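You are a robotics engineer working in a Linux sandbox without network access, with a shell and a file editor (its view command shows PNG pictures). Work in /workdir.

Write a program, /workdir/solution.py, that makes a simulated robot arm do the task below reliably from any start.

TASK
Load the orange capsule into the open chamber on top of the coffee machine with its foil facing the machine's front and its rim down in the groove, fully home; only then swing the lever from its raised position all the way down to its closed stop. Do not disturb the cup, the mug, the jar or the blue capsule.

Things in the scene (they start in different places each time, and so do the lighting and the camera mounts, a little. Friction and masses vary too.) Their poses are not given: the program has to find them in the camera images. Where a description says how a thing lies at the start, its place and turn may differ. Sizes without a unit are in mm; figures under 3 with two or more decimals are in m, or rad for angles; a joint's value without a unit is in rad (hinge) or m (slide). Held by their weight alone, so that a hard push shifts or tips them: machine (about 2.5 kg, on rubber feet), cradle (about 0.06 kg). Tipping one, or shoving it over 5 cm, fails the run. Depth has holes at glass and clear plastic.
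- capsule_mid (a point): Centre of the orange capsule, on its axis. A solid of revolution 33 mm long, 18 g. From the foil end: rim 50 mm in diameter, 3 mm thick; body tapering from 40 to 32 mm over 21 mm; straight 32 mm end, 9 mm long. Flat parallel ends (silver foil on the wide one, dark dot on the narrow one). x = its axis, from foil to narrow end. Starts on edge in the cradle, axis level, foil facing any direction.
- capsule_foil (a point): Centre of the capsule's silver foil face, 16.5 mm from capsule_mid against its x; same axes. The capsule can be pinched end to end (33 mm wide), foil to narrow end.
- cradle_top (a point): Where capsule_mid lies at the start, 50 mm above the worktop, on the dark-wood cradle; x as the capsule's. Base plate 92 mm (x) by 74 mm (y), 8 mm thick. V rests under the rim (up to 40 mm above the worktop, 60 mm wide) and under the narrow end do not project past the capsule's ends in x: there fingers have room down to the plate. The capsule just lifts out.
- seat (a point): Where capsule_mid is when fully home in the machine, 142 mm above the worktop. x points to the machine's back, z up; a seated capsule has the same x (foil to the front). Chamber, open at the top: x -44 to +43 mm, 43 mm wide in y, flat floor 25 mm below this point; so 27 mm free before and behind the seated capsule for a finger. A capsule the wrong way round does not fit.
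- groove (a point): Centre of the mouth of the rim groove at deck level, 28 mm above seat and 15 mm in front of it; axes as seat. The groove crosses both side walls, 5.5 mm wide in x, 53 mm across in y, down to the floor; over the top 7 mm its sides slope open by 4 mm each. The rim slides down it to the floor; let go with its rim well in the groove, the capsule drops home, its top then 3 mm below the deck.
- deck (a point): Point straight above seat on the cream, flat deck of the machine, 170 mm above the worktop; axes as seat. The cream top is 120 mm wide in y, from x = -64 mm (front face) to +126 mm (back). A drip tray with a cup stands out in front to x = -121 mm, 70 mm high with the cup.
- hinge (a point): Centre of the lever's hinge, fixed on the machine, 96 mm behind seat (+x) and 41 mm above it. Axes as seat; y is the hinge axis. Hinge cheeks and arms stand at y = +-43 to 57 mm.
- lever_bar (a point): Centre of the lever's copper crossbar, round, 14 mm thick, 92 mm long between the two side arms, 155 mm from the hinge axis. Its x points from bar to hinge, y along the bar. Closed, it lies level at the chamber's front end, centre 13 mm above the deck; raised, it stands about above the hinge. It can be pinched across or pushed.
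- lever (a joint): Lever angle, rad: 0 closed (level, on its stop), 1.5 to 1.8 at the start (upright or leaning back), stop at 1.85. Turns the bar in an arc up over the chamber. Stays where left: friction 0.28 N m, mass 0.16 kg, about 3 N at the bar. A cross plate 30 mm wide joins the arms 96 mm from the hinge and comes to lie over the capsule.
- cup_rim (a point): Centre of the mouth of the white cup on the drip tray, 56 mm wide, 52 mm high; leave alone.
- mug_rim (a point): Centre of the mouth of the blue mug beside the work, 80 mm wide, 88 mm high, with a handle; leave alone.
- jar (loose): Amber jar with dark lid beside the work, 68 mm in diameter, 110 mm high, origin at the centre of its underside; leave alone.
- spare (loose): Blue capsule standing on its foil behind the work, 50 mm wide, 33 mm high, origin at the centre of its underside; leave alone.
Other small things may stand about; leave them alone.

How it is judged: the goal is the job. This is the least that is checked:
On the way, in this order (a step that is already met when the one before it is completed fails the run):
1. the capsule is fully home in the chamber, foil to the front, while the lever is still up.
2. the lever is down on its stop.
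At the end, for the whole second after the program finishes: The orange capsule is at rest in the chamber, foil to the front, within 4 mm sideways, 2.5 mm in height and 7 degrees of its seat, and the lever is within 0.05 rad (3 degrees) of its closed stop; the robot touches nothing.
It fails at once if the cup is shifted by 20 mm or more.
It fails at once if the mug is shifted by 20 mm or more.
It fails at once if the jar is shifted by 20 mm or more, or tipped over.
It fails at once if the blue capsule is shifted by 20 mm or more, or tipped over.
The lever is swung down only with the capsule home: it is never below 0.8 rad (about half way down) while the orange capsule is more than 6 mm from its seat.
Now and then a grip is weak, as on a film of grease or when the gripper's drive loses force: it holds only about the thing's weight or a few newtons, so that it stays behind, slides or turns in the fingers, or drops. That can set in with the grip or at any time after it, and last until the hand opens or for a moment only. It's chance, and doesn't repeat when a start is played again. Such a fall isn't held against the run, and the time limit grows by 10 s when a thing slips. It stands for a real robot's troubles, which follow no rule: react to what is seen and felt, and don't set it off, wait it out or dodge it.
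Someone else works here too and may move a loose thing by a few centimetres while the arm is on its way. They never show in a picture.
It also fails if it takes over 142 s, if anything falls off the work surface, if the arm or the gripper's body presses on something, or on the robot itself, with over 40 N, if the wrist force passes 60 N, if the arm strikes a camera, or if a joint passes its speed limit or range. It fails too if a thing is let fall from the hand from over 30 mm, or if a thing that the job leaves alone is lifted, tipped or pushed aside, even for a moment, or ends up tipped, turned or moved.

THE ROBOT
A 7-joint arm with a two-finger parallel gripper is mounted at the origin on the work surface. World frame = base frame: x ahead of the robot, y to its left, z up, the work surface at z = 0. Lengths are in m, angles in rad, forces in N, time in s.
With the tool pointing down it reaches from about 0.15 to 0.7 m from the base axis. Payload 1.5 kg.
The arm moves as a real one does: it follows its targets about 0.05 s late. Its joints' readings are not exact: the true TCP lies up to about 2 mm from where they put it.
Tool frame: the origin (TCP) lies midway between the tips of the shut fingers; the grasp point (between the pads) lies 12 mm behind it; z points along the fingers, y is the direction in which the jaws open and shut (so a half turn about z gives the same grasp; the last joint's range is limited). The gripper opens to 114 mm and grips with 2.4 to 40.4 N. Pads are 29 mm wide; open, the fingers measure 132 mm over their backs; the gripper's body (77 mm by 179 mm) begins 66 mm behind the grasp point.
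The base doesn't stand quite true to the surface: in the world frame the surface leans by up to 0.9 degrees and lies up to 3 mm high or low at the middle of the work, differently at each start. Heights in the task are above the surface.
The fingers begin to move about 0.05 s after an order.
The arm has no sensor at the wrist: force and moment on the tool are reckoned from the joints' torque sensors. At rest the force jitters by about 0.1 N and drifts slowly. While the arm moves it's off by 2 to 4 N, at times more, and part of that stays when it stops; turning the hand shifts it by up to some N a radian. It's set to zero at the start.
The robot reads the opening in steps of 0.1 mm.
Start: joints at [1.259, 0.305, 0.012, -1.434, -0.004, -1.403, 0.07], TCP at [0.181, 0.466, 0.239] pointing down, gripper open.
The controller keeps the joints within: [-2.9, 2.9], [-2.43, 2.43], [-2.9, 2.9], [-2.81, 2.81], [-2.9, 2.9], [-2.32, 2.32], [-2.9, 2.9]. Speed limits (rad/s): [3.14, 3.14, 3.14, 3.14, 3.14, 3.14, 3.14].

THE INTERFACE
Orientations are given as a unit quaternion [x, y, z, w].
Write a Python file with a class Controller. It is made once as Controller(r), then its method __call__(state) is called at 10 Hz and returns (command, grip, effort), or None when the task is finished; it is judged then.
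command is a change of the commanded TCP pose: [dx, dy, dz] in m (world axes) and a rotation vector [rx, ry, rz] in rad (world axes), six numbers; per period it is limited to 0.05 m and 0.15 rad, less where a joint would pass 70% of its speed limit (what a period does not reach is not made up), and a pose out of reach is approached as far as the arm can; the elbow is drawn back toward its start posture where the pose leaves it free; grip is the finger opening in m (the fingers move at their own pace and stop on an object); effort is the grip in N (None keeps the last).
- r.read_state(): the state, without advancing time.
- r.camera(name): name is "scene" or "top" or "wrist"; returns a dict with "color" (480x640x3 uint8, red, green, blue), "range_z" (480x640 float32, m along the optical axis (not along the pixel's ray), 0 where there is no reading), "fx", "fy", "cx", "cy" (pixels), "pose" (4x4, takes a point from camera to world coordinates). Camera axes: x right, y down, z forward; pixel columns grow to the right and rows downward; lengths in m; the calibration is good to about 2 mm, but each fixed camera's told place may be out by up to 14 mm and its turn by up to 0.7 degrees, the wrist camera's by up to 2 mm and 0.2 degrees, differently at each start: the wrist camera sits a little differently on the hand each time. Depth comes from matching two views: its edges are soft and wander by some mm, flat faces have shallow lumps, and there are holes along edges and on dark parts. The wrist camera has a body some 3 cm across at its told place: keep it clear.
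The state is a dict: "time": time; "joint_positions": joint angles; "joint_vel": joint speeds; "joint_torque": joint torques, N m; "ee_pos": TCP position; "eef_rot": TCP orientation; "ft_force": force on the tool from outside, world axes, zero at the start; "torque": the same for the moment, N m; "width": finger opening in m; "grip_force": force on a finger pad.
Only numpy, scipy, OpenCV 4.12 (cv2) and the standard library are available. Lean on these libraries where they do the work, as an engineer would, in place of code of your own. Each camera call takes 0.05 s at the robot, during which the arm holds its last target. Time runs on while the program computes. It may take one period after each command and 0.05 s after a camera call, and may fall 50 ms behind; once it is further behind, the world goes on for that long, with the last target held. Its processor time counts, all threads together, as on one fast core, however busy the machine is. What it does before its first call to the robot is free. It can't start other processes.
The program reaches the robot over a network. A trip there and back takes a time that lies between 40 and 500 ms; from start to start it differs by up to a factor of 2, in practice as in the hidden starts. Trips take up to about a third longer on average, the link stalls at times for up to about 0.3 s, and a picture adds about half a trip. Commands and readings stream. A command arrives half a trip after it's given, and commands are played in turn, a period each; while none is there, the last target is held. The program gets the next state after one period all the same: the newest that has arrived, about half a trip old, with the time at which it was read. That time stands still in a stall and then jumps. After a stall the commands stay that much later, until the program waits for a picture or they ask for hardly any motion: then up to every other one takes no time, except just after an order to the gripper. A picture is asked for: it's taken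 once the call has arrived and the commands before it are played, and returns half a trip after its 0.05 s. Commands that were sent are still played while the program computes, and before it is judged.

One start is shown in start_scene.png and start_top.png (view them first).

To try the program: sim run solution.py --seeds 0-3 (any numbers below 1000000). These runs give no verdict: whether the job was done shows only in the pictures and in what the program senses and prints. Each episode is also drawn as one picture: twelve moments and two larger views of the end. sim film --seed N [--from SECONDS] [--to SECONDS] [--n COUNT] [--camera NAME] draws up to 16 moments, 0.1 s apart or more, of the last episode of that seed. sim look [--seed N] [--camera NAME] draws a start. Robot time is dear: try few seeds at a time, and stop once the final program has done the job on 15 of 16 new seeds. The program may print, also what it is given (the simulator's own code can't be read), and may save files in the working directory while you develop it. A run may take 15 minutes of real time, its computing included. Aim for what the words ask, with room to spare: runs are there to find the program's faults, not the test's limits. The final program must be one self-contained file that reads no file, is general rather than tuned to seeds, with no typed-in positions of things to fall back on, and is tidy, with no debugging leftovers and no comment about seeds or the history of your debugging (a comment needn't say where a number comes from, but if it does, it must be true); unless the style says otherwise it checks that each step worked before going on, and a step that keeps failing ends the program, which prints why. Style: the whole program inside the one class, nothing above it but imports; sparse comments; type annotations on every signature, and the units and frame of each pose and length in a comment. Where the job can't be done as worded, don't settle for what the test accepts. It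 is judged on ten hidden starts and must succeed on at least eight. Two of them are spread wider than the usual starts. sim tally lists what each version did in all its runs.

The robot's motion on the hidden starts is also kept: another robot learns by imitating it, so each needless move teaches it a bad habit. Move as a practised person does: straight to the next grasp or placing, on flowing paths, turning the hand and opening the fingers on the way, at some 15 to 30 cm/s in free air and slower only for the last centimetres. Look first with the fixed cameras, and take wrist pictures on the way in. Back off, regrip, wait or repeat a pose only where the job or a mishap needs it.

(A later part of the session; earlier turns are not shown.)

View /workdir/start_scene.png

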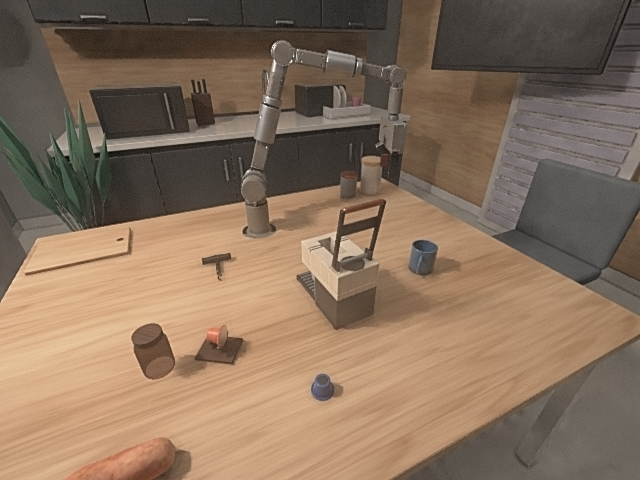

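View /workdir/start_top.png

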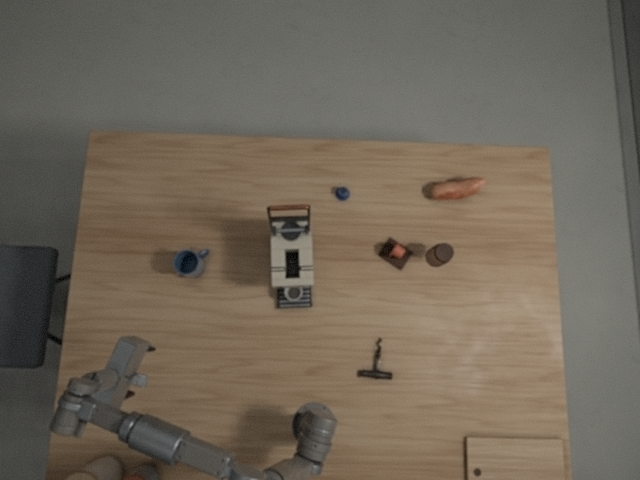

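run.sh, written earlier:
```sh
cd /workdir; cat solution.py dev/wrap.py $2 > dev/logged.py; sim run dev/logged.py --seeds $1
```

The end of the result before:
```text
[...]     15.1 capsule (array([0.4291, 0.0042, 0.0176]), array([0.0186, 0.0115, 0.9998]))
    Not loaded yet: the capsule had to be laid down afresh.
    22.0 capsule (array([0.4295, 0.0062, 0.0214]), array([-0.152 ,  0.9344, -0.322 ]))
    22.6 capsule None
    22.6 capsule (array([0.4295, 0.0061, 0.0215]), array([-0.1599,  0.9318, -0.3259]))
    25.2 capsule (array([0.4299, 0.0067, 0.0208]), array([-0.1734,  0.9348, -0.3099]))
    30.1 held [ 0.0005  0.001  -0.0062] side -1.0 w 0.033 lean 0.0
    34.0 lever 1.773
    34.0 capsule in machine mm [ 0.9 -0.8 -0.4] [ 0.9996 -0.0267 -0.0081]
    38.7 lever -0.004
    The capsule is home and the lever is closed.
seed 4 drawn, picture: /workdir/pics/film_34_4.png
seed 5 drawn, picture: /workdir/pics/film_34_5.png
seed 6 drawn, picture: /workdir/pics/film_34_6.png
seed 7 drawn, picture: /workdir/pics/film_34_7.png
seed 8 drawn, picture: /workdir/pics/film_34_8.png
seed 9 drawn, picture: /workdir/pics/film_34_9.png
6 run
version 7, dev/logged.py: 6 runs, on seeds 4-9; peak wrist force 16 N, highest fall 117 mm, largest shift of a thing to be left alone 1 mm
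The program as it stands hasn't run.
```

```bash
cd /workdir; python3 dev/show.py 2984:4,5,6,7,8,9,10,11 5190:3 3960:3,10 3966:6
```

View /workdir/pics/w.png

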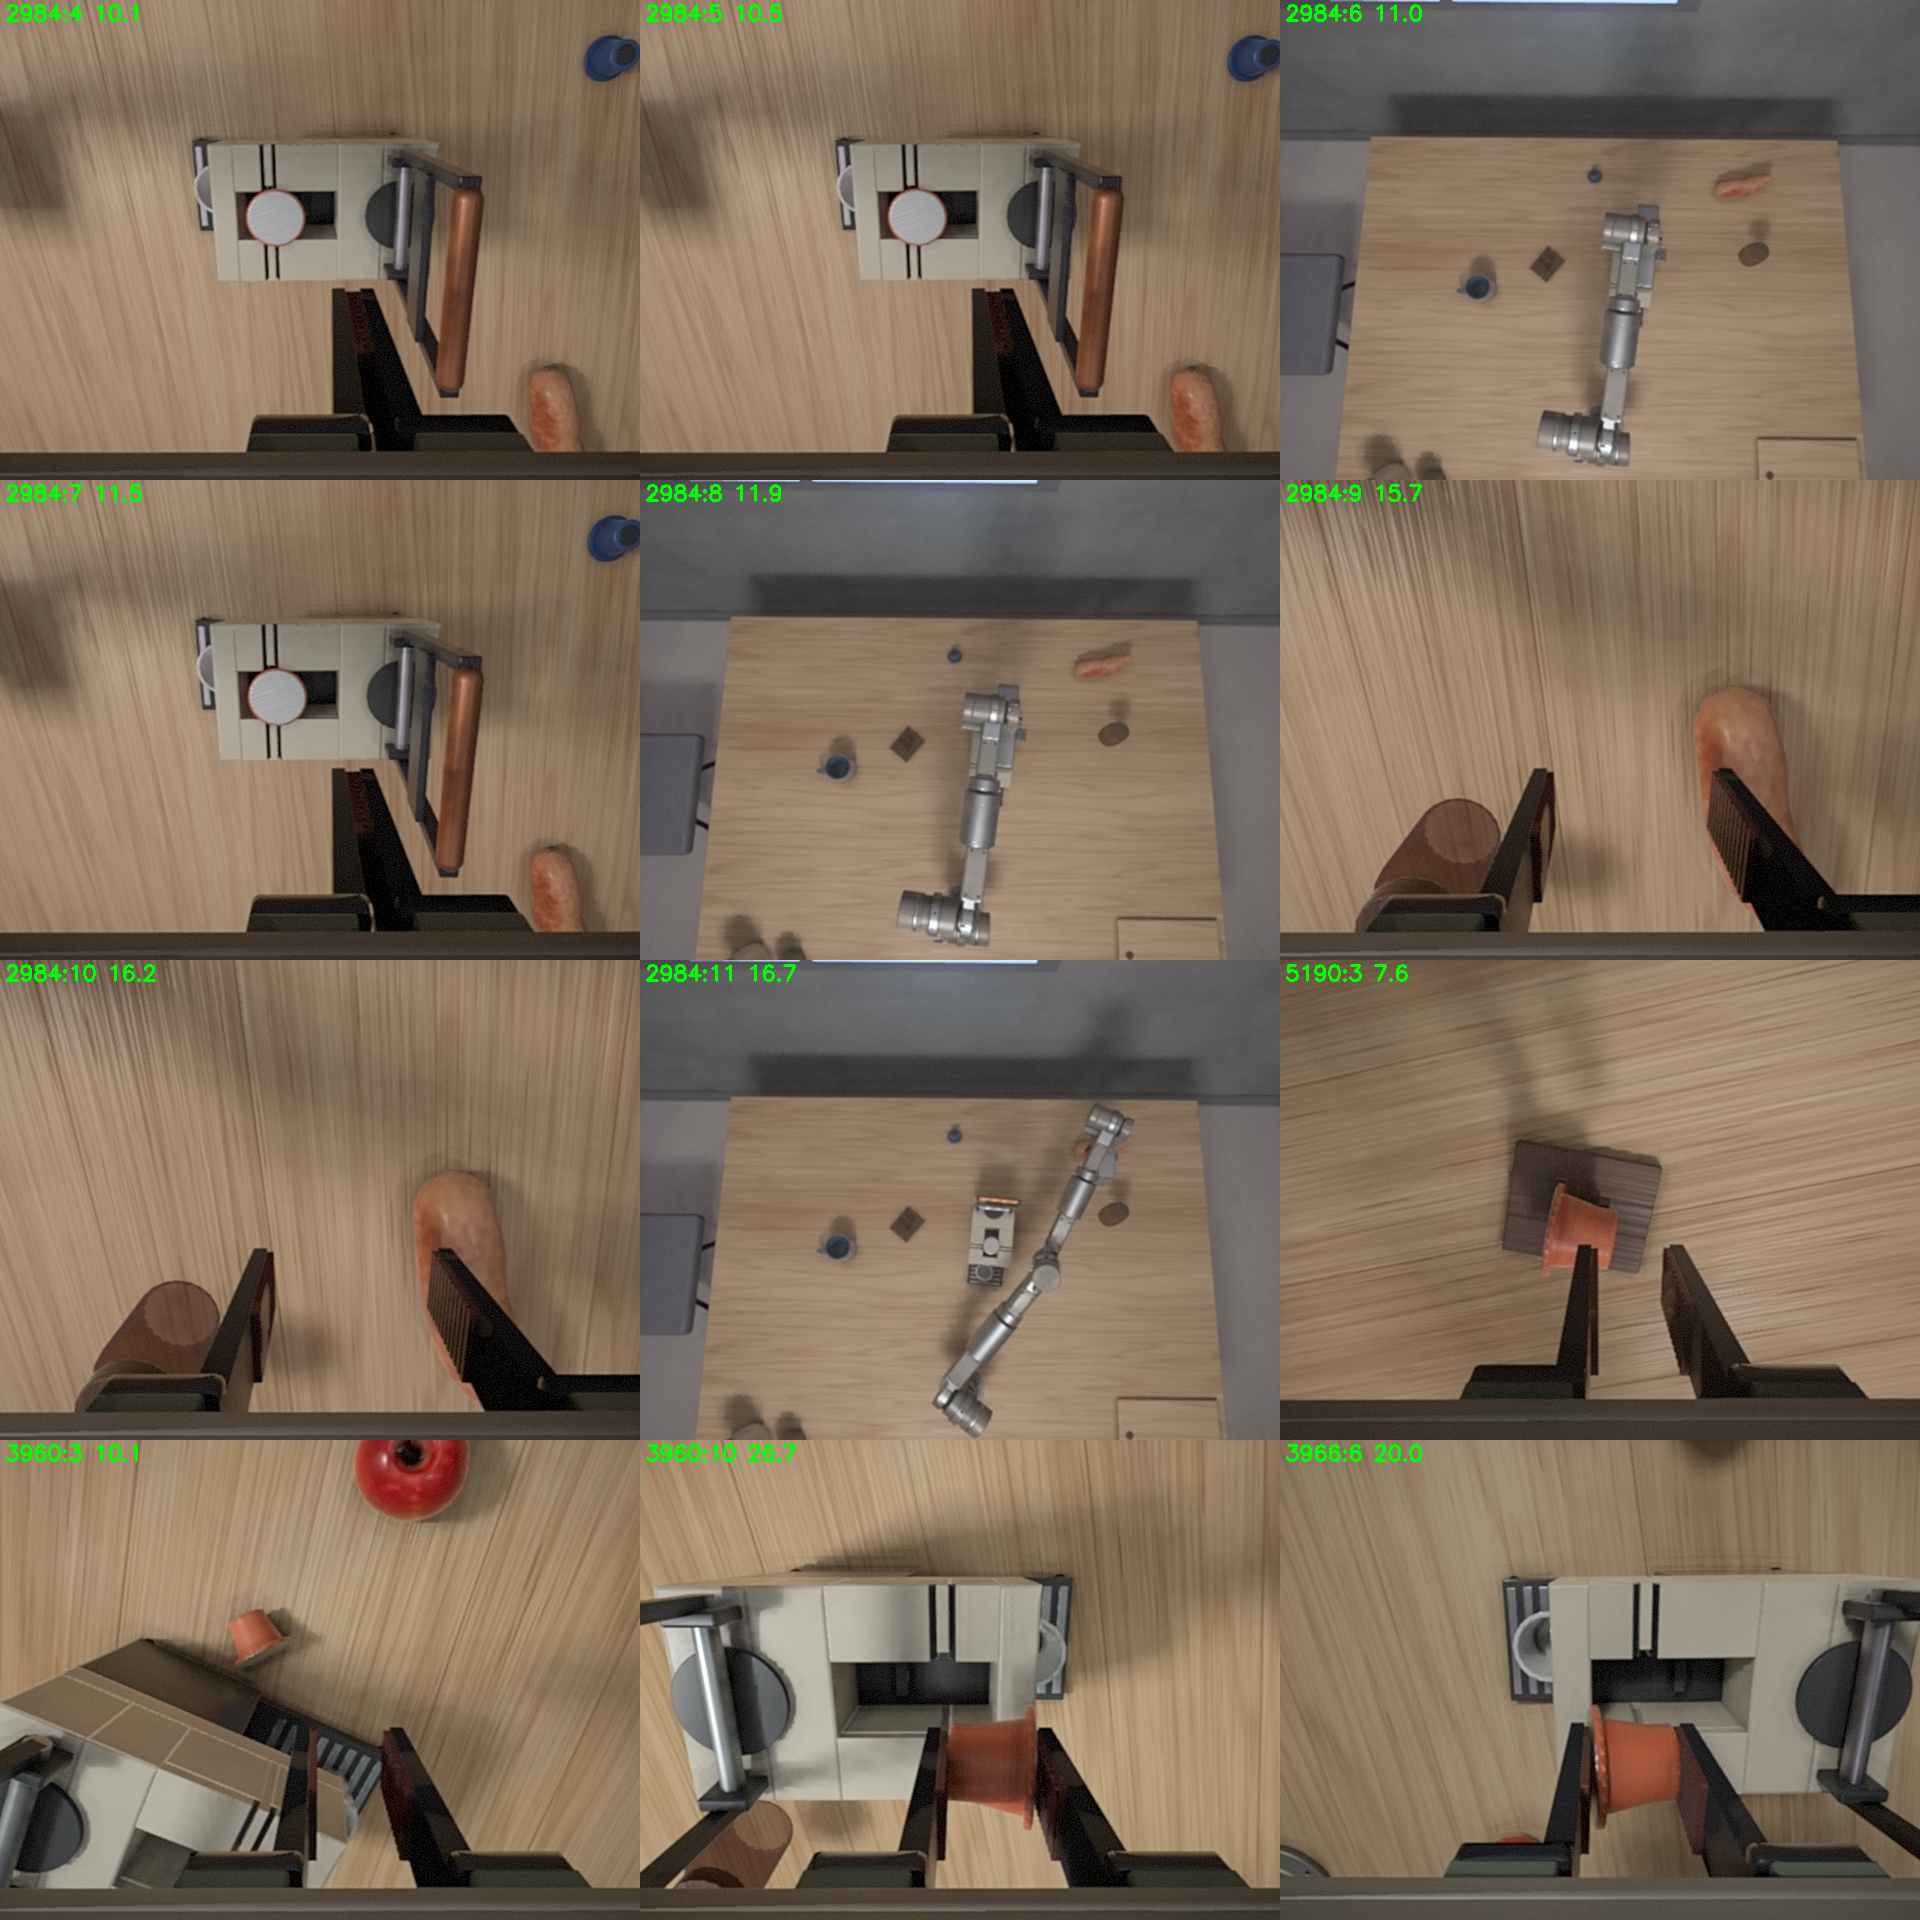

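```bash
cd /workdir; cat > /tmp/e.py <<'E'
from ed import *
rep("view.blue = blue > red","view.blue = blue > 1.2 * red + 5")
rep('''        lying_on = (x < 0.075) & (view.orange[mask] | (z > self.DECK + slack))
''','''        in_mouth = (np.abs(x) < 0.044 - slack) & (np.abs(y) < 0.023 - slack) & (z > -0.008)
        lying_on = (x < 0.075) & (view.orange[mask] | (z > self.DECK + slack)) | in_mouth
''')
rep('''            mask &= view.orange | (self.first_range[view.name] - view.range_z > 0.01)
''','''            first = self.first_range[view.name]
            mask &= (first - view.range_z > 0.01) | (np.linalg.norm(view.points - self.first_seen, axis=2) < 0.06)
''')
rep('''        self.first_range: dict[str, np.ndarray] = {}
''','''        self.first_range: dict[str, np.ndarray] = {}  # m, each fixed camera's depth at the start
        self.first_seen = np.zeros(3)  # m, world: the capsule's centre at the start
''')
rep('''        self.first_range = {view''','''        self.first_seen = centre
        self.first_range = {view''')
rep('''key=lambda spot: -spot[0])]''','''key=lambda spot: -spot[0]) if np.hypot(*centre[:2]) < 0.8]''')
rep('''            if misfit < 1.2:
''','''            core = centre + np.array(list(product((-0.008, 0.0, 0.008), repeat=3)))  # m, world
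            seen = map_coordinates(view.range_z, self._project(view, core).T[::-1], order=0)
            see_through = np.mean(seen > self._to_local(view.pose, core)[:, 2])
            if misfit < 1.2 and see_through < 0.15:
''')
rep('''        slack = 0.005 if view.name == "wrist" else 0.03  # m
''','''        slack = np.array([0.03, 0.006, 0.004]) if view.name == "wrist" else 0.03  # m, tool frame
''')
rep('''        for pose in self._trajectory([out, past, ahead], [self.NEAR, self.FAST, self.FAST]):
            if pose[2] > out[2]:''','''        if self.target[2] > out[2]:
            out = self.target
        for pose in self._trajectory([out, past, ahead], [self.NEAR, self.FAST, self.FAST]):
            if pose[2] > out[2]:''')
meth('_plan_reposition','''
    def _plan_reposition(self, centre: np.ndarray, axis: np.ndarray) -> tuple[np.ndarray, np.ndarray]:
        """Poses for pinching the capsule across and laying it down; one on end is tipped over."""
        # Each way: TCP from the centre (m, world), pitch when taken, pitch when laid (rad).
        if abs(axis[2]) > self.STEEP:
            yaws = self.target[3] + np.arange(-3.0, 3.1, 0.3)
            ways = [([0, 0, 0.004 if axis[2] > 0 else 0.009], pitch, -pitch) for pitch in (0.72, -0.72)]
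        else:
            yaws = np.arctan2(axis[1], axis[0]) + np.pi * np.arange(-2, 3)
            ways = [(0.004 * axis - [0, 0, 0.006], pitch, pitch) for pitch in (0.0, 0.3, -0.3, 0.6, -0.6)]
        # Hanging in the chamber's mouth it offers only its rim, for fingertips that touch the deck.
        hanging = axis[2] < -self.STEEP and abs(self._to_local(self.machine, centre)[2]) < self.DECK
        if hanging:
            ways = [([0, 0, 0.02], 0.0, pitch) for pitch in (0.95, -0.95)]
        sink = 0.007 if hanging else 0.0  # m along the fingers

        obstacles = self._obstacles()
        yaws = sorted(yaws, key=lambda yaw: abs(yaw - self.target[3]))
        grasps = [(np.r_[centre + offset, yaw, 0.0, taken], laid) for yaw, (offset, taken, laid) in product(yaws, ways)]
        grasps = [(self._backed_off(grasp, -sink), laid) for grasp, laid in grasps
                  if self._has_room(grasp, self.WIDE_OPENING, obstacles, 0.008)]
        for spot, (grasp, pitch) in product(self._free_spots(centre, obstacles), grasps):
            laid = np.r_[spot, grasp[3:5], pitch]
            laid[:3] -= self._frame(laid)[:3, :3] @ self._to_local(self._frame(grasp), centre)
            if self._has_room(laid, self.WIDE_OPENING, obstacles, 0.012):
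                return grasp, laid
        raise RuntimeError("there is no room for the hand around the capsule")

    def _free_spots(self, near: np.ndarray, obstacles: np.ndarray) -> list[np.ndarray]:
        """Places (m, world) for the capsule's centre just above open worktop, the nearest first."""
        below = self._to_local(self.machine, near) * [1, 1, 0] + [0, 0, 0.028 - self.SEAT_HEIGHT]
        spots = [self._to_world(self.machine, below + distance * way)
                 for distance in (0.0, 0.06, 0.12, 0.18, 0.24) for way in self._level_axes(12 if distance else 1)]
        berth = 0.06 + 0.45 * np.minimum(obstacles[:, 2], 0.15)  # m, wider for tall things
        return [spot for spot in spots if 0.33 < np.hypot(*spot[:2]) < 0.62
                and np.all(np.linalg.norm(obstacles[:, :2] - spot[:2], axis=1) > berth)]
''')
E
PYTHONPATH=dev python3 /tmp/e.py
cat > dev/t3.py <<'E'
from off import *
ims=[]
for k,i in ((2984,5),(2984,7),(5190,3),(3960,3),(4030,7),(2984,9)):
    c,v=load(k,i)
    for s in c._spot_capsule(v):
        f=c._fit_loose_capsule(v,s); print(k,i,s,f)
        if f: ims.append(draw(c,v,f,120,3)[0])
        if f and k==2984: print(c._to_local(c.machine,f[0]),c._plan_reposition(*f))
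cv2.imwrite('pics/g.png',np.hstack(ims))
E
python3 dev/t3.py
cat > dev/t4.py <<'E'
from off import *
from scipy.spatial.transform import Rotation as R
rng=np.random.default_rng(1); bad=0; T=[]; N=0
def cyl(p,r,h): return [[p[0]+r*np.cos(a),p[1]+r*np.sin(a),z] for a in np.linspace(0,6.28,16) for z in (h,h/2)]
while N<300:
    c=Controller(None); c.state={'width':0.114}; c.target=np.r_[c.START,1.2,0,0]
    sg=rng.choice([-1,1]); m=np.r_[rng.uniform(.3,.66),sg*rng.uniform(.03,.36),.142]; cap=np.r_[rng.uniform(.32,.66),-sg*rng.uniform(.04,.32),.05]
    c.machine=np.eye(4); c.machine[:3,:3]=R.from_euler('z',rng.uniform(-.65,.65)).as_matrix(); c.machine[:3,3]=m; c.lever=rng.uniform(1.5,1.8)
    l=c._to_local(c.machine,cap)
    if np.hypot(max(abs(l[0])-.125,0),max(abs(l[1])-.06,0))<0.08 or np.hypot(*m[:2])>.68: continue
    N+=1; c.clutter=np.array(cyl([rng.uniform(.4,.62),.42],.04,.11)+cyl([.5,-.43],.04,.11)+(cyl([.28,0],.035,.07) if min(np.hypot(m[0]-.38,m[1]),np.hypot(cap[0]-.28,cap[1]))>.14 else []))
    a=rng.uniform(-3.14,3.14); ax=np.array([np.cos(a),np.sin(a),0]); t=time.process_time(); step='g'
    try:
        g=c._plan_grasp(cap,ax); step='go'; c1=list(c._travel(c._viewpoint(cap,g))); c.target=g.pose; c.side=g.side; c.opening=0; c.state['width']=.033; c.cradle=c._cradle_points(cap,ax)
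        t1=time.process_time(); step='carry'; P=c._trajectory([c._backed_off(c.target,.045),*c._route(c._backed_off(c.target,.045),c._over_chamber())[1:]],.28); t2=time.process_time()
        c.cradle=np.zeros((0,3)); o=c._obstacles(); room=min(min(c._clearance(p,.033,o)) for p in P)
        step='lever'; lean=c._reach_lean(); ok=[c._reachable(c._push_pose(a,lean*np.interp(a,[1,1.58],[0,1]))) for a in np.linspace(c.lever,0,20)]
        ok.append(c._reachable(c._machine_pose(c._on_lever(c.lever,.155)+[-.055,0,.022],lean*.7)))
        T.append((t1-t,t2-t1,room,len(c1),len(P)))
        if not all(ok) or room<.02 or abs(g.pose[5])>0 or lean>.45: print(m,l,round(c.lever,2),'lean',round(lean,2),sum(ok),round(room,3),g.pose[4:],g.opening)
    except Exception as e: bad+=1; print('FAIL',step,e,m,cap,l)
print(bad,np.percentile(T,[0,50,95,100],axis=0))
E
OMP_NUM_THREADS=1 python3 dev/t4.py
```

```text
2984 7 [ 0.4237 -0.0815  0.1647] (array([ 0.4294, -0.0786,  0.1614]), array([-0.0132,  0.0144, -0.9998]))
[-0.0062  0.001   0.0155] (array([ 0.4294, -0.0786,  0.1744,  2.0853,  0.    ,  0.    ]), array([0.5602, 0.1274, 0.038 , 2.0853, 0.    , 0.95  ]))
5190 3 [0.6156 0.1411 0.1222] None
3960 3 [0.2772 0.0204 0.0514] None
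3960 3 [0.3597 0.1599 0.0235] (array([0.3597, 0.1596, 0.0214]), array([ 0.6372, -0.7096, -0.3007]))
4030 7 [0.2965 0.016  0.0497] None
4030 7 [0.4301 0.0045 0.0239] (array([0.4295, 0.0061, 0.0215]), array([-0.1599,  0.9318, -0.3259]))
[ 0.6422 -0.0776  0.142 ] [-0.02    0.2039 -0.092 ] 1.75 lean 0.55 17 0.031 [0. 0.] 0.066
[ 0.6302 -0.0431  0.142 ] [-0.224  0.108 -0.092] 1.69 lean 0.5 20 0.038 [0. 0.] 0.066
[0.6469 0.0797 0.142 ] [-0.125  -0.3847 -0.092 ] 1.68 lean 0.55 17 0.032 [0. 0.] 0.066
[ 0.4801 -0.0554  0.142 ] [-0.066   0.1404 -0.092 ] 1.65 lean 0.05 21 0.02 [0.  0.3] 0.066
[ 0.5902 -0.238   0.142 ] [-0.4034  0.3161 -0.092 ] 1.63 lean 0.5 19 0.039 [0. 0.] 0.066
[ 0.4035 -0.2883  0.142 ] [ 0.1993  0.2869 -0.092 ] 1.66 lean 0.0 2 0.018 [0. 0.] 0.066
FAIL lever the lever is out of reach [ 0.3077 -0.3027  0.142 ] [0.341 0.066 0.05 ] [ 0.2363  0.285  -0.092 ]
[ 0.6541 -0.0309  0.142 ] [-0.1905  0.1238 -0.092 ] 1.51 lean 0.5 15 0.038 [0. 0.] 0.066
[ 0.5571 -0.3482  0.142 ] [ 0.1892  0.5559 -0.092 ] 1.74 lean 0.6 17 0.038 [0. 0.] 0.066
[ 0.589  -0.3231  0.142 ] [-0.2741  0.5533 -0.092 ] 1.61 lean 0.6 15 0.041 [0. 0.] 0.066
[ 0.4307 -0.3213  0.142 ] [ 0.1457  0.4993 -0.092 ] 1.78 lean 0.1 12 0.035 [0. 0.] 0.066
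[ 0.6196 -0.272   0.142 ] [-0.1774  0.4415 -0.092 ] 1.76 lean 0.65 14 0.037 [0. 0.] 0.066
[0.6247 0.2659 0.142 ] [-0.124  -0.4977 -0.092 ] 1.74 lean 0.65 14 0.039 [0. 0.] 0.066
[ 0.6003 -0.2009  0.142 ] [-0.2147  0.4004 -0.092 ] 1.65 lean 0.5 19 0.035 [0. 0.] 0.066
[ 0.6135 -0.1566  0.142 ] [-0.2705  0.3882 -0.092 ] 1.72 lean 0.5 19 0.032 [0. 0.] 0.066
[ 0.6221 -0.1197  0.142 ] [ 0.0324  0.2692 -0.092 ] 1.55 lean 0.45 19 0.035 [0. 0.] 0.066
[ 0.6366 -0.2246  0.142 ] [-0.2628  0.1672 -0.092 ] 1.66 lean 0.6 14 0.041 [0. 0.] 0.066
[0.5877 0.3241 0.142 ] [ 0.2097 -0.4223 -0.092 ] 1.53 lean 0.6 14 0.036 [0. 0.] 0.066
[ 0.6106 -0.1589  0.142 ] [-0.2553  0.3248 -0.092 ] 1.54 lean 0.45 19 0.037 [0. 0.] 0.066
[ 0.5976 -0.2943  0.142 ] [-0.3522  0.2959 -0.092 ] 1.63 lean 0.55 15 0.037 [0. 0.] 0.066
[ 0.6334 -0.0448  0.142 ] [ 0.0259  0.1528 -0.092 ] 1.69 lean 0.5 19 0.02 [0.  0.3] 0.066
[ 0.6327 -0.0535  0.142 ] [-0.0358  0.4472 -0.092 ] 1.54 lean 0.45 18 0.037 [0. 0.] 0.066
[0.6197 0.1959 0.142 ] [-0.5031 -0.2625 -0.092 ] 1.65 lean 0.55 17 0.041 [0. 0.] 0.066
[0.6496 0.0324 0.142 ] [-0.0843 -0.2212 -0.092 ] 1.72 lean 0.55 17 0.035 [0. 0.] 0.066
[ 0.4841 -0.2697  0.142 ] [ 0.3257  0.4001 -0.092 ] 1.73 lean 0.2 12 0.041 [0. 0.] 0.066
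[ 0.611  -0.1299  0.142 ] [-0.2796  0.2649 -0.092 ] 1.67 lean 0.45 20 0.035 [0. 0.] 0.066
[ 0.6465 -0.209   0.142 ] [ 0.0288  0.4454 -0.092 ] 1.64 lean 0.6 14 0.035 [0. 0.] 0.066
[ 0.6538 -0.1574  0.142 ] [ 0.1683  0.3435 -0.092 ] 1.61 lean 0.6 13 0.034 [0. 0.] 0.066
[0.6529 0.1296 0.142 ] [-0.238  -0.2684 -0.092 ] 1.56 lean 0.55 14 0.036 [0. 0.] 0.066
[ 0.6353 -0.0813  0.142 ] [-0.0515  0.2858 -0.092 ] 1.7 lean 0.55 18 0.036 [0. 0.] 0.066
[0.6561 0.1401 0.142 ] [-0.2889 -0.3973 -0.092 ] 1.52 lean 0.55 13 0.036 [0. 0.] 0.066
[ 0.624  -0.1945  0.142 ] [-0.3101  0.25   -0.092 ] 1.78 lean 0.6 17 0.035 [0. 0.] 0.066
[ 0.5834 -0.2573  0.142 ] [ 0.1628  0.4061 -0.092 ] 1.76 lean 0.55 19 0.035 [0. 0.] 0.066
[0.3586 0.2724 0.142 ] [ 0.1758 -0.4666 -0.092 ] 1.55 lean 0.0 8 0.035 [0. 0.] 0.066
[0.6112 0.0538 0.142 ] [-0.0159 -0.1499 -0.092 ] 1.76 lean 0.45 21 0.001 [ 0.  -0.3] 0.066
[0.6437 0.1624 0.142 ] [ 0.0099 -0.3187 -0.092 ] 1.54 lean 0.55 15 0.034 [0. 0.] 0.066
[ 0.3032 -0.2013  0.142 ] [ 0.1466  0.2025 -0.092 ] 1.77 lean 0.0 13 0.041 [0. 0.] 0.066
FAIL lever the lever is out of reach [ 0.3026 -0.3542  0.142 ] [0.4254 0.2476 0.05  ] [ 0.4213  0.4469 -0.092 ]
[ 0.3845 -0.3211  0.142 ] [ 0.3773  0.3872 -0.092 ] 1.66 lean 0.0 5 0.019 [0. 0.] 0.066
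[0.3579 0.1617 0.142 ] [ 0.3058 -0.239  -0.092 ] 1.63 lean 0.0 10 0.037 [0. 0.] 0.066
[ 0.5145 -0.2563  0.142 ] [ 0.2188  0.3781 -0.092 ] 1.62 lean 0.2 4 0.021 [0. 0.] 0.066
[ 0.6044 -0.2534  0.142 ] [-0.0386  0.425  -0.092 ] 1.67 lean 0.6 16 0.034 [0. 0.] 0.066
[0.4535 0.1605 0.142 ] [ 0.2633 -0.2783 -0.092 ] 1.74 lean 0.0 17 0.035 [0. 0.] 0.066
[0.6358 0.1361 0.142 ] [-0.2208 -0.4099 -0.092 ] 1.62 lean 0.5 16 0.032 [0. 0.] 0.066
[ 0.6051 -0.2785  0.142 ] [ 0.1488  0.4775 -0.092 ] 1.6 lean 0.6 14 0.035 [0. 0.] 0.066
FAIL lever the lever is out of reach [0.4692 0.3385 0.142 ] [ 0.6468 -0.0617  0.05  ] [ 0.3462 -0.268  -0.092 ]
[0.5115 0.2636 0.142 ] [ 0.3659 -0.2865 -0.092 ] 1.65 lean 0.25 4 0.037 [0. 0.] 0.066
[0.6406 0.0583 0.142 ] [-0.1225 -0.2788 -0.092 ] 1.61 lean 0.5 18 0.033 [0. 0.] 0.066
[0.6014 0.2613 0.142 ] [ 0.0382 -0.5047 -0.092 ] 1.55 lean 0.55 7 0.035 [0. 0.] 0.066
[0.6328 0.1673 0.142 ] [-0.0415 -0.2723 -0.092 ] 1.58 lean 0.5 15 0.035 [0. 0.] 0.066
[ 0.5705 -0.341   0.142 ] [ 0.1931  0.5038 -0.092 ] 1.61 lean 0.6 15 0.037 [0. 0.] 0.066
[ 0.3263 -0.0746  0.142 ] [ 0.0396  0.1431 -0.092 ] 1.52 lean 0.0 21 0.031 [0.  0.3] 0.066
[0.6268 0.2528 0.142 ] [-0.1261 -0.5412 -0.092 ] 1.74 lean 0.65 14 0.041 [0. 0.] 0.066
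[0.5577 0.3008 0.142 ] [-0.3128 -0.5193 -0.092 ] 1.6 lean 0.45 18 0.041 [0. 0.] 0.066
[ 0.5888 -0.2033  0.142 ] [ 0.0804  0.4544 -0.092 ] 1.53 lean 0.4 19 0.035 [0. 0.] 0.066
[0.6223 0.0634 0.142 ] [-0.2756 -0.285  -0.092 ] 1.78 lean 0.5 20 0.039 [0. 0.] 0.066
[ 0.3057 -0.272   0.142 ] [ 0.3645  0.4791 -0.092 ] 1.79 lean 0.0 18 0.033 [0. 0.] 0.066
[ 0.4465 -0.255   0.142 ] [ 0.3743  0.2793 -0.092 ] 1.72 lean 0.0 8 0.041 [0. 0.] 0.066
[ 0.5836 -0.2864  0.142 ] [-0.166   0.5554 -0.092 ] 1.55 lean 0.5 16 0.039 [0. 0.] 0.066
[ 0.619  -0.1802  0.142 ] [-0.0871  0.3753 -0.092 ] 1.53 lean 0.45 16 0.038 [0. 0.] 0.066
[ 0.3262 -0.1877  0.142 ] [ 0.1645  0.2709 -0.092 ] 1.6 lean 0.0 9 0.034 [0. 0.] 0.066
[ 0.64   -0.2146  0.142 ] [ 0.1037  0.2926 -0.092 ] 1.59 lean 0.6 13 0.035 [0. 0.] 0.066
[ 0.3273 -0.3326  0.142 ] [ 0.4588  0.3635 -0.092 ] 1.76 lean 0.0 3 0.016 [0. 0.] 0.066
[ 0.5888 -0.3154  0.142 ] [-0.3806  0.2366 -0.092 ] 1.5 lean 0.55 14 0.037 [0. 0.] 0.066
[0.5748 0.337  0.142 ] [-0.2407 -0.4711 -0.092 ] 1.77 lean 0.6 16 0.036 [0. 0.] 0.066
[ 0.6224 -0.0988  0.142 ] [-0.1672  0.2934 -0.092 ] 1.64 lean 0.5 19 0.034 [0. 0.] 0.066
3 [[ 0.0077  0.0193  0.0013 12.     14.    ]
 [ 0.0106  0.0442  0.0358 24.     24.    ]
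 [ 0.4382  0.2702  0.041  34.     32.    ]
 [ 1.884   1.1727  0.041  37.     37.    ]]
```

```bash
cd /workdir; cat > /tmp/e.py <<'E'
from ed import *
rep('''            for skew, pitch, opening, depth in product(''','''            twist = self._loading_yaw(side) - np.arctan2(self.machine[1, 3], self.machine[0, 3])
            turning += 10 * max(abs(twist) - 2.3, 0)
            for skew, pitch, opening, depth in product(''')
meth('_reach_lean','''
    def _reach_lean(self, angle: float, offset: np.ndarray | float = 0.0) -> float:
        """Least forward lean that reaches the bar at `angle`, the pose shifted by `offset`."""
        for lean in np.arange(0.0, 0.8, 0.025):
            wrist = self._backed_off(self._push_pose(angle, lean) + offset, self.WRIST)[:3]
            if np.linalg.norm(wrist - self.SHOULDER) < self.STRETCH:
                return float(lean)
        raise RuntimeError("the lever is out of reach")
''')
rep("if not 0.30 < stretch < 0.775 or","if not 0.30 < stretch < self.STRETCH or")
rep("    START = ","    STRETCH = 0.775  # m from shoulder to wrist joint, well short of a straight elbow\n    START = ")
rep('''        lean = self._reach_lean()
        angles = np.linspace(self.lever + self.BEHIND_BAR, 0.06, 40)
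        arc = [self._push_pose(a, lean * np.interp(a, [1.0, 1.58], [0, 1])) for a in angles]
''','''        angles = np.linspace(self.lever + self.BEHIND_BAR, 0.06, 40)
        stations = [0.3, 0.65, 1.0, 1.3]  # rad of lever angle
        leans = [*map(self._reach_lean, stations), self._reach_lean(angles[0], self.OVER_BAR)]
        arc = [self._push_pose(a, np.interp(a, [*stations, max(angles[0], 1.5)], leans)) for a in angles]
''')
rep("        lean = self._reach_lean()\n","        lean = self._reach_lean(self.lever + self.BEHIND_BAR, self.OVER_BAR)\n")
rep('''        ahead = np.interp(angle, [0.3, 0.99, 1.04, 1.14], [0.0, -0.004, self.FINGER, self.FINGER + self.BAR_RADIUS])
        beyond = np.interp(angle, ''','''        slope = angle + lean
        ahead = np.interp(slope, [0.3, 0.99, 1.04, 1.14], [0.0, -0.004, self.FINGER, self.FINGER + self.BAR_RADIUS])
        beyond = np.interp(slope, ''')
rep('''            if 4e-4 < area < 3.8e-3 and orange > 3:''','''            # Foil up on the machine, it shows hardly any orange.
            on_machine = view.name == "wrist" and np.median(view.height[blob]) > self.SEAT_HEIGHT
            if 4e-4 < area < 3.8e-3 and (orange > 3 or on_machine):''')
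E
PYTHONPATH=dev python3 /tmp/e.py; python3 dev/t3.py | head -4
sed -i "s/lean=c._reach_lean(); ok=.*/lean=c._reach_lean(c.lever+.08,c.OVER_BAR); S=[.3,.65,1,1.3]; L=[*map(c._reach_lean,S),lean]; Q=[c._push_pose(a,np.interp(a,S+[c.lever+.08],L)) for a in np.linspace(c.lever,0,20)]; W=[c._backed_off(q,.319)[:3]-c.SHOULDER for q in Q]; ok=[np.linalg.norm(w)<.785 and abs(q[3]-np.arctan2(w[1],w[0]))<2.65 for q,w in zip(Q,W)]/; s/ or lean>.45//" dev/t4.py; OMP_NUM_THREADS=1 python3 dev/t4.py
sed -i "s/^PLAN=.*/PLAN={2984:'hover',7235:'moved',3964:'hover',7847:19}/" dev/drop.py; cat >> dev/drop.py <<'E'
    def _survey(s):
        c,a=super()._survey()
        if PLAN.get(s.k)=='moved': c=c+0.045*a+[0.02,0,0]
        return c,a
E
rm -rf data_drop2; cp -r data data_drop2; rm data/r*; sh dev/run.sh 0,2,3,6 dev/drop.py | grep -v ' machine \[\|survey\|^    [01]\.. lever'; sim tally | tail -2
```

```text
2984 5 [ 0.424  -0.0817  0.165 ] (array([ 0.4281, -0.0774,  0.1615]), array([-0.0193,  0.0074, -0.9998]))
[-0.0076  0.0021  0.0156] (array([ 0.4281, -0.0774,  0.1745,  2.0853,  0.    ,  0.    ]), array([0.5589, 0.1286, 0.0381, 2.0853, 0.    , 0.95  ]))
2984 7 [ 0.4237 -0.0815  0.1647] (array([ 0.4294, -0.0786,  0.1614]), array([-0.0132,  0.0144, -0.9998]))
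[-0.0062  0.001   0.0155] (array([ 0.4294, -0.0786,  0.1744,  2.0853,  0.    ,  0.    ]), array([0.5602, 0.1274, 0.038 , 2.0853, 0.    , 0.95  ]))
[ 0.4801 -0.0554  0.142 ] [-0.066   0.1404 -0.092 ] 1.65 lean 0.03 21 0.02 [0.  0.3] 0.066
[ 0.6334 -0.0448  0.142 ] [ 0.0259  0.1528 -0.092 ] 1.69 lean 0.5 21 0.02 [0.  0.3] 0.066
[0.6112 0.0538 0.142 ] [-0.0159 -0.1499 -0.092 ] 1.76 lean 0.45 21 0.001 [ 0.  -0.3] 0.066
[0.5115 0.2636 0.142 ] [ 0.3659 -0.2865 -0.092 ] 1.65 lean 0.23 9 0.037 [0. 0.] 0.066
[0.6014 0.2613 0.142 ] [ 0.0382 -0.5047 -0.092 ] 1.55 lean 0.55 20 0.035 [0. 0.] 0.066
[ 0.3263 -0.0746  0.142 ] [ 0.0396  0.1431 -0.092 ] 1.52 lean 0.0 21 0.031 [0.  0.3] 0.066
[ 0.3262 -0.1877  0.142 ] [ 0.1645  0.2709 -0.092 ] 1.6 lean 0.0 11 0.034 [0. 0.] 0.066
0 [[ 0.0068  0.0163  0.0013 12.     14.    ]
 [ 0.0096  0.0393  0.0358 25.     24.    ]
 [ 0.4348  0.2156  0.041  34.     33.    ]
 [ 1.5408  0.5279  0.041  39.     37.    ]]
seed 0: ran (20.11 s, 0.71 s of it while the program computed)
  peaks (forces smoothed over 0.04 s; joint_speed as a share of its limit): {'wrist_N': 6.28, 'joint_speed': 0.34}
  printed:
    key 7235
    4.2 capsule (array([0.5123, 0.1483, 0.0538]), array([0.2243, 0.9743, 0.0193]))
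    5.4 capsule (array([0.5123, 0.1485, 0.054 ]), array([0.2314, 0.972 , 0.0417]))
    10.0 held [ 0.0009 -0.0002 -0.0116] side -1.0 w 0.0329 lean 0.0
    13.9 lever 1.702
    13.9 capsule in machine mm [-0.  -0.2 -0.2] [ 0.9991 -0.0288 -0.0325]
    18.6 lever 0.0
    The capsule is home and the lever is closed.
seed 2: ran (15.9 s, 0.92 s of it while the program computed)
  peaks (forces smoothed over 0.04 s; joint_speed as a share of its limit): {'wrist_N': 4.4, 'joint_speed': 0.61}
  printed:
    key 3964
    3.9 capsule (array([0.5772, 0.2151, 0.0501]), array([-0.9644, -0.2645, -0.0063]))
    8.9 held [-0.0001 -0.0008 -0.0191] side 1.0 w 0.0329 lean 0.106
    9.2 INJECT hover [ 0.454  -0.1521  0.1994  1.2827 -0.1056 -0.0126]
    11.7 lever 1.532
    11.7 capsule in machine mm [ 1.5  1.1 20.2] [ 0.8044 -0.0166 -0.5939]
    Not loaded yet: the capsule is not fully home.
    12.2 capsule in machine mm [ 1.6  1.2 20.6] [ 0.7918 -0.0099 -0.6108]
    12.8 capsule in machine mm [ 1.7  0.8 20.5] [ 0.7993 -0.0331 -0.6   ]
    14.3 capsule in machine mm [ 2.   0.1 20.6] [ 0.8053  0.004  -0.5928]
    Giving up: there is no room for the hand around the capsule.
seed 3: ran (31.75 s, 1.04 s of it while the program computed)
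  peaks (forces smoothed over 0.04 s; joint_speed as a share of its limit): {'wrist_N': 11.03, 'joint_speed': 0.46}
  printed:
    key 7847
    4.8 capsule (array([ 0.393 , -0.1482,  0.0446]), array([-0.6579, -0.753 , -0.0154]))
    8.6 INJECT 19 [ 0.4385  0.0273  0.1714  1.2279 -0.1101  0.0037]
    Not loaded yet: the capsule slipped from the fingers.
    9.9 capsule (array([0.5065, 0.0437, 0.0166]), array([ 0.9346, -0.2146, -0.2836]))
    10.8 capsule (array([0.5084, 0.0501, 0.0185]), array([ 0.8955, -0.3613, -0.2599]))
    11.5 capsule (array([0.5081, 0.0511, 0.0191]), array([ 0.8695, -0.4059, -0.2814]))
    17.4 capsule (array([0.5113, 0.0521, 0.0179]), array([ 0.9041, -0.3191, -0.2842]))
    21.8 held [-0.0006 -0.0002 -0.0089] side -1.0 w 0.0329 lean 0.125
    25.6 lever 1.508
    25.6 capsule in machine mm [ 0.6 -1.1  0.2] [ 1.     -0.0008  0.0019]
    30.2 lever 0.005
    The capsule is home and the lever is closed.
seed 6: ran (38.02 s, 0.97 s of it while the program computed)
  peaks (forces smoothed over 0.04 s; joint_speed as a share of its limit): {'wrist_N': 10.87, 'joint_speed': 0.7}
  printed:
    key 2984
    3.5 capsule (array([0.5063, 0.1801, 0.0535]), array([ 0.7776, -0.6276, -0.0386]))
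    7.6 held [ 0.0004 -0.0011 -0.0179] side 1.0 w 0.0333 lean 0.103
    7.9 INJECT hover [ 0.4214 -0.0848  0.2066  1.489  -0.0902  0.0026]
    10.1 lever 1.54
    10.1 capsule None
    Not loaded yet: the capsule is not in the chamber.
    10.6 capsule in machine mm [-11.2   5.1  15.6] [ 0.0012  0.0016 -1.    ]
    11.1 capsule in machine mm [-10.3   2.7  15.6] [-0.0008  0.0136 -0.9999]
    12.5 capsule in machine mm [-13.1   2.2  15.2] [-0.0026  0.0078 -1.    ]
    Not loaded yet: the capsule had to be laid down afresh.
    21.5 capsule (array([0.3141, 0.1157, 0.0256]), array([-0.1362, -0.9444, -0.2991]))
    23.8 capsule (array([0.3136, 0.1168, 0.0253]), array([-0.1499, -0.9376, -0.3136]))
    28.6 held [ 0.0003 -0.0008 -0.0067] side 1.0 w 0.0333 lean 0.121
    32.3 lever 1.54
    32.3 capsule in machine mm [ 0.5 -0.6 -0.1] [ 0.9995 -0.0103 -0.0306]
    36.6 lever 0.004
    The capsule is home and the lever is closed.
seed 0 drawn, picture: /workdir/pics/film_38_0.png
seed 2 drawn, picture: /workdir/pics/film_38_2.png
seed 3 drawn, picture: /workdir/pics/film_38_3.png
seed 6 drawn, picture: /workdir/pics/film_38_6.png
4 run
version 8, dev/logged.py: 4 runs, on seeds 0,2-3,6; peak wrist force 11 N, highest fall 137 mm, largest shift of a thing to be left alone 1 mm
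The program as it stands hasn't run.
```

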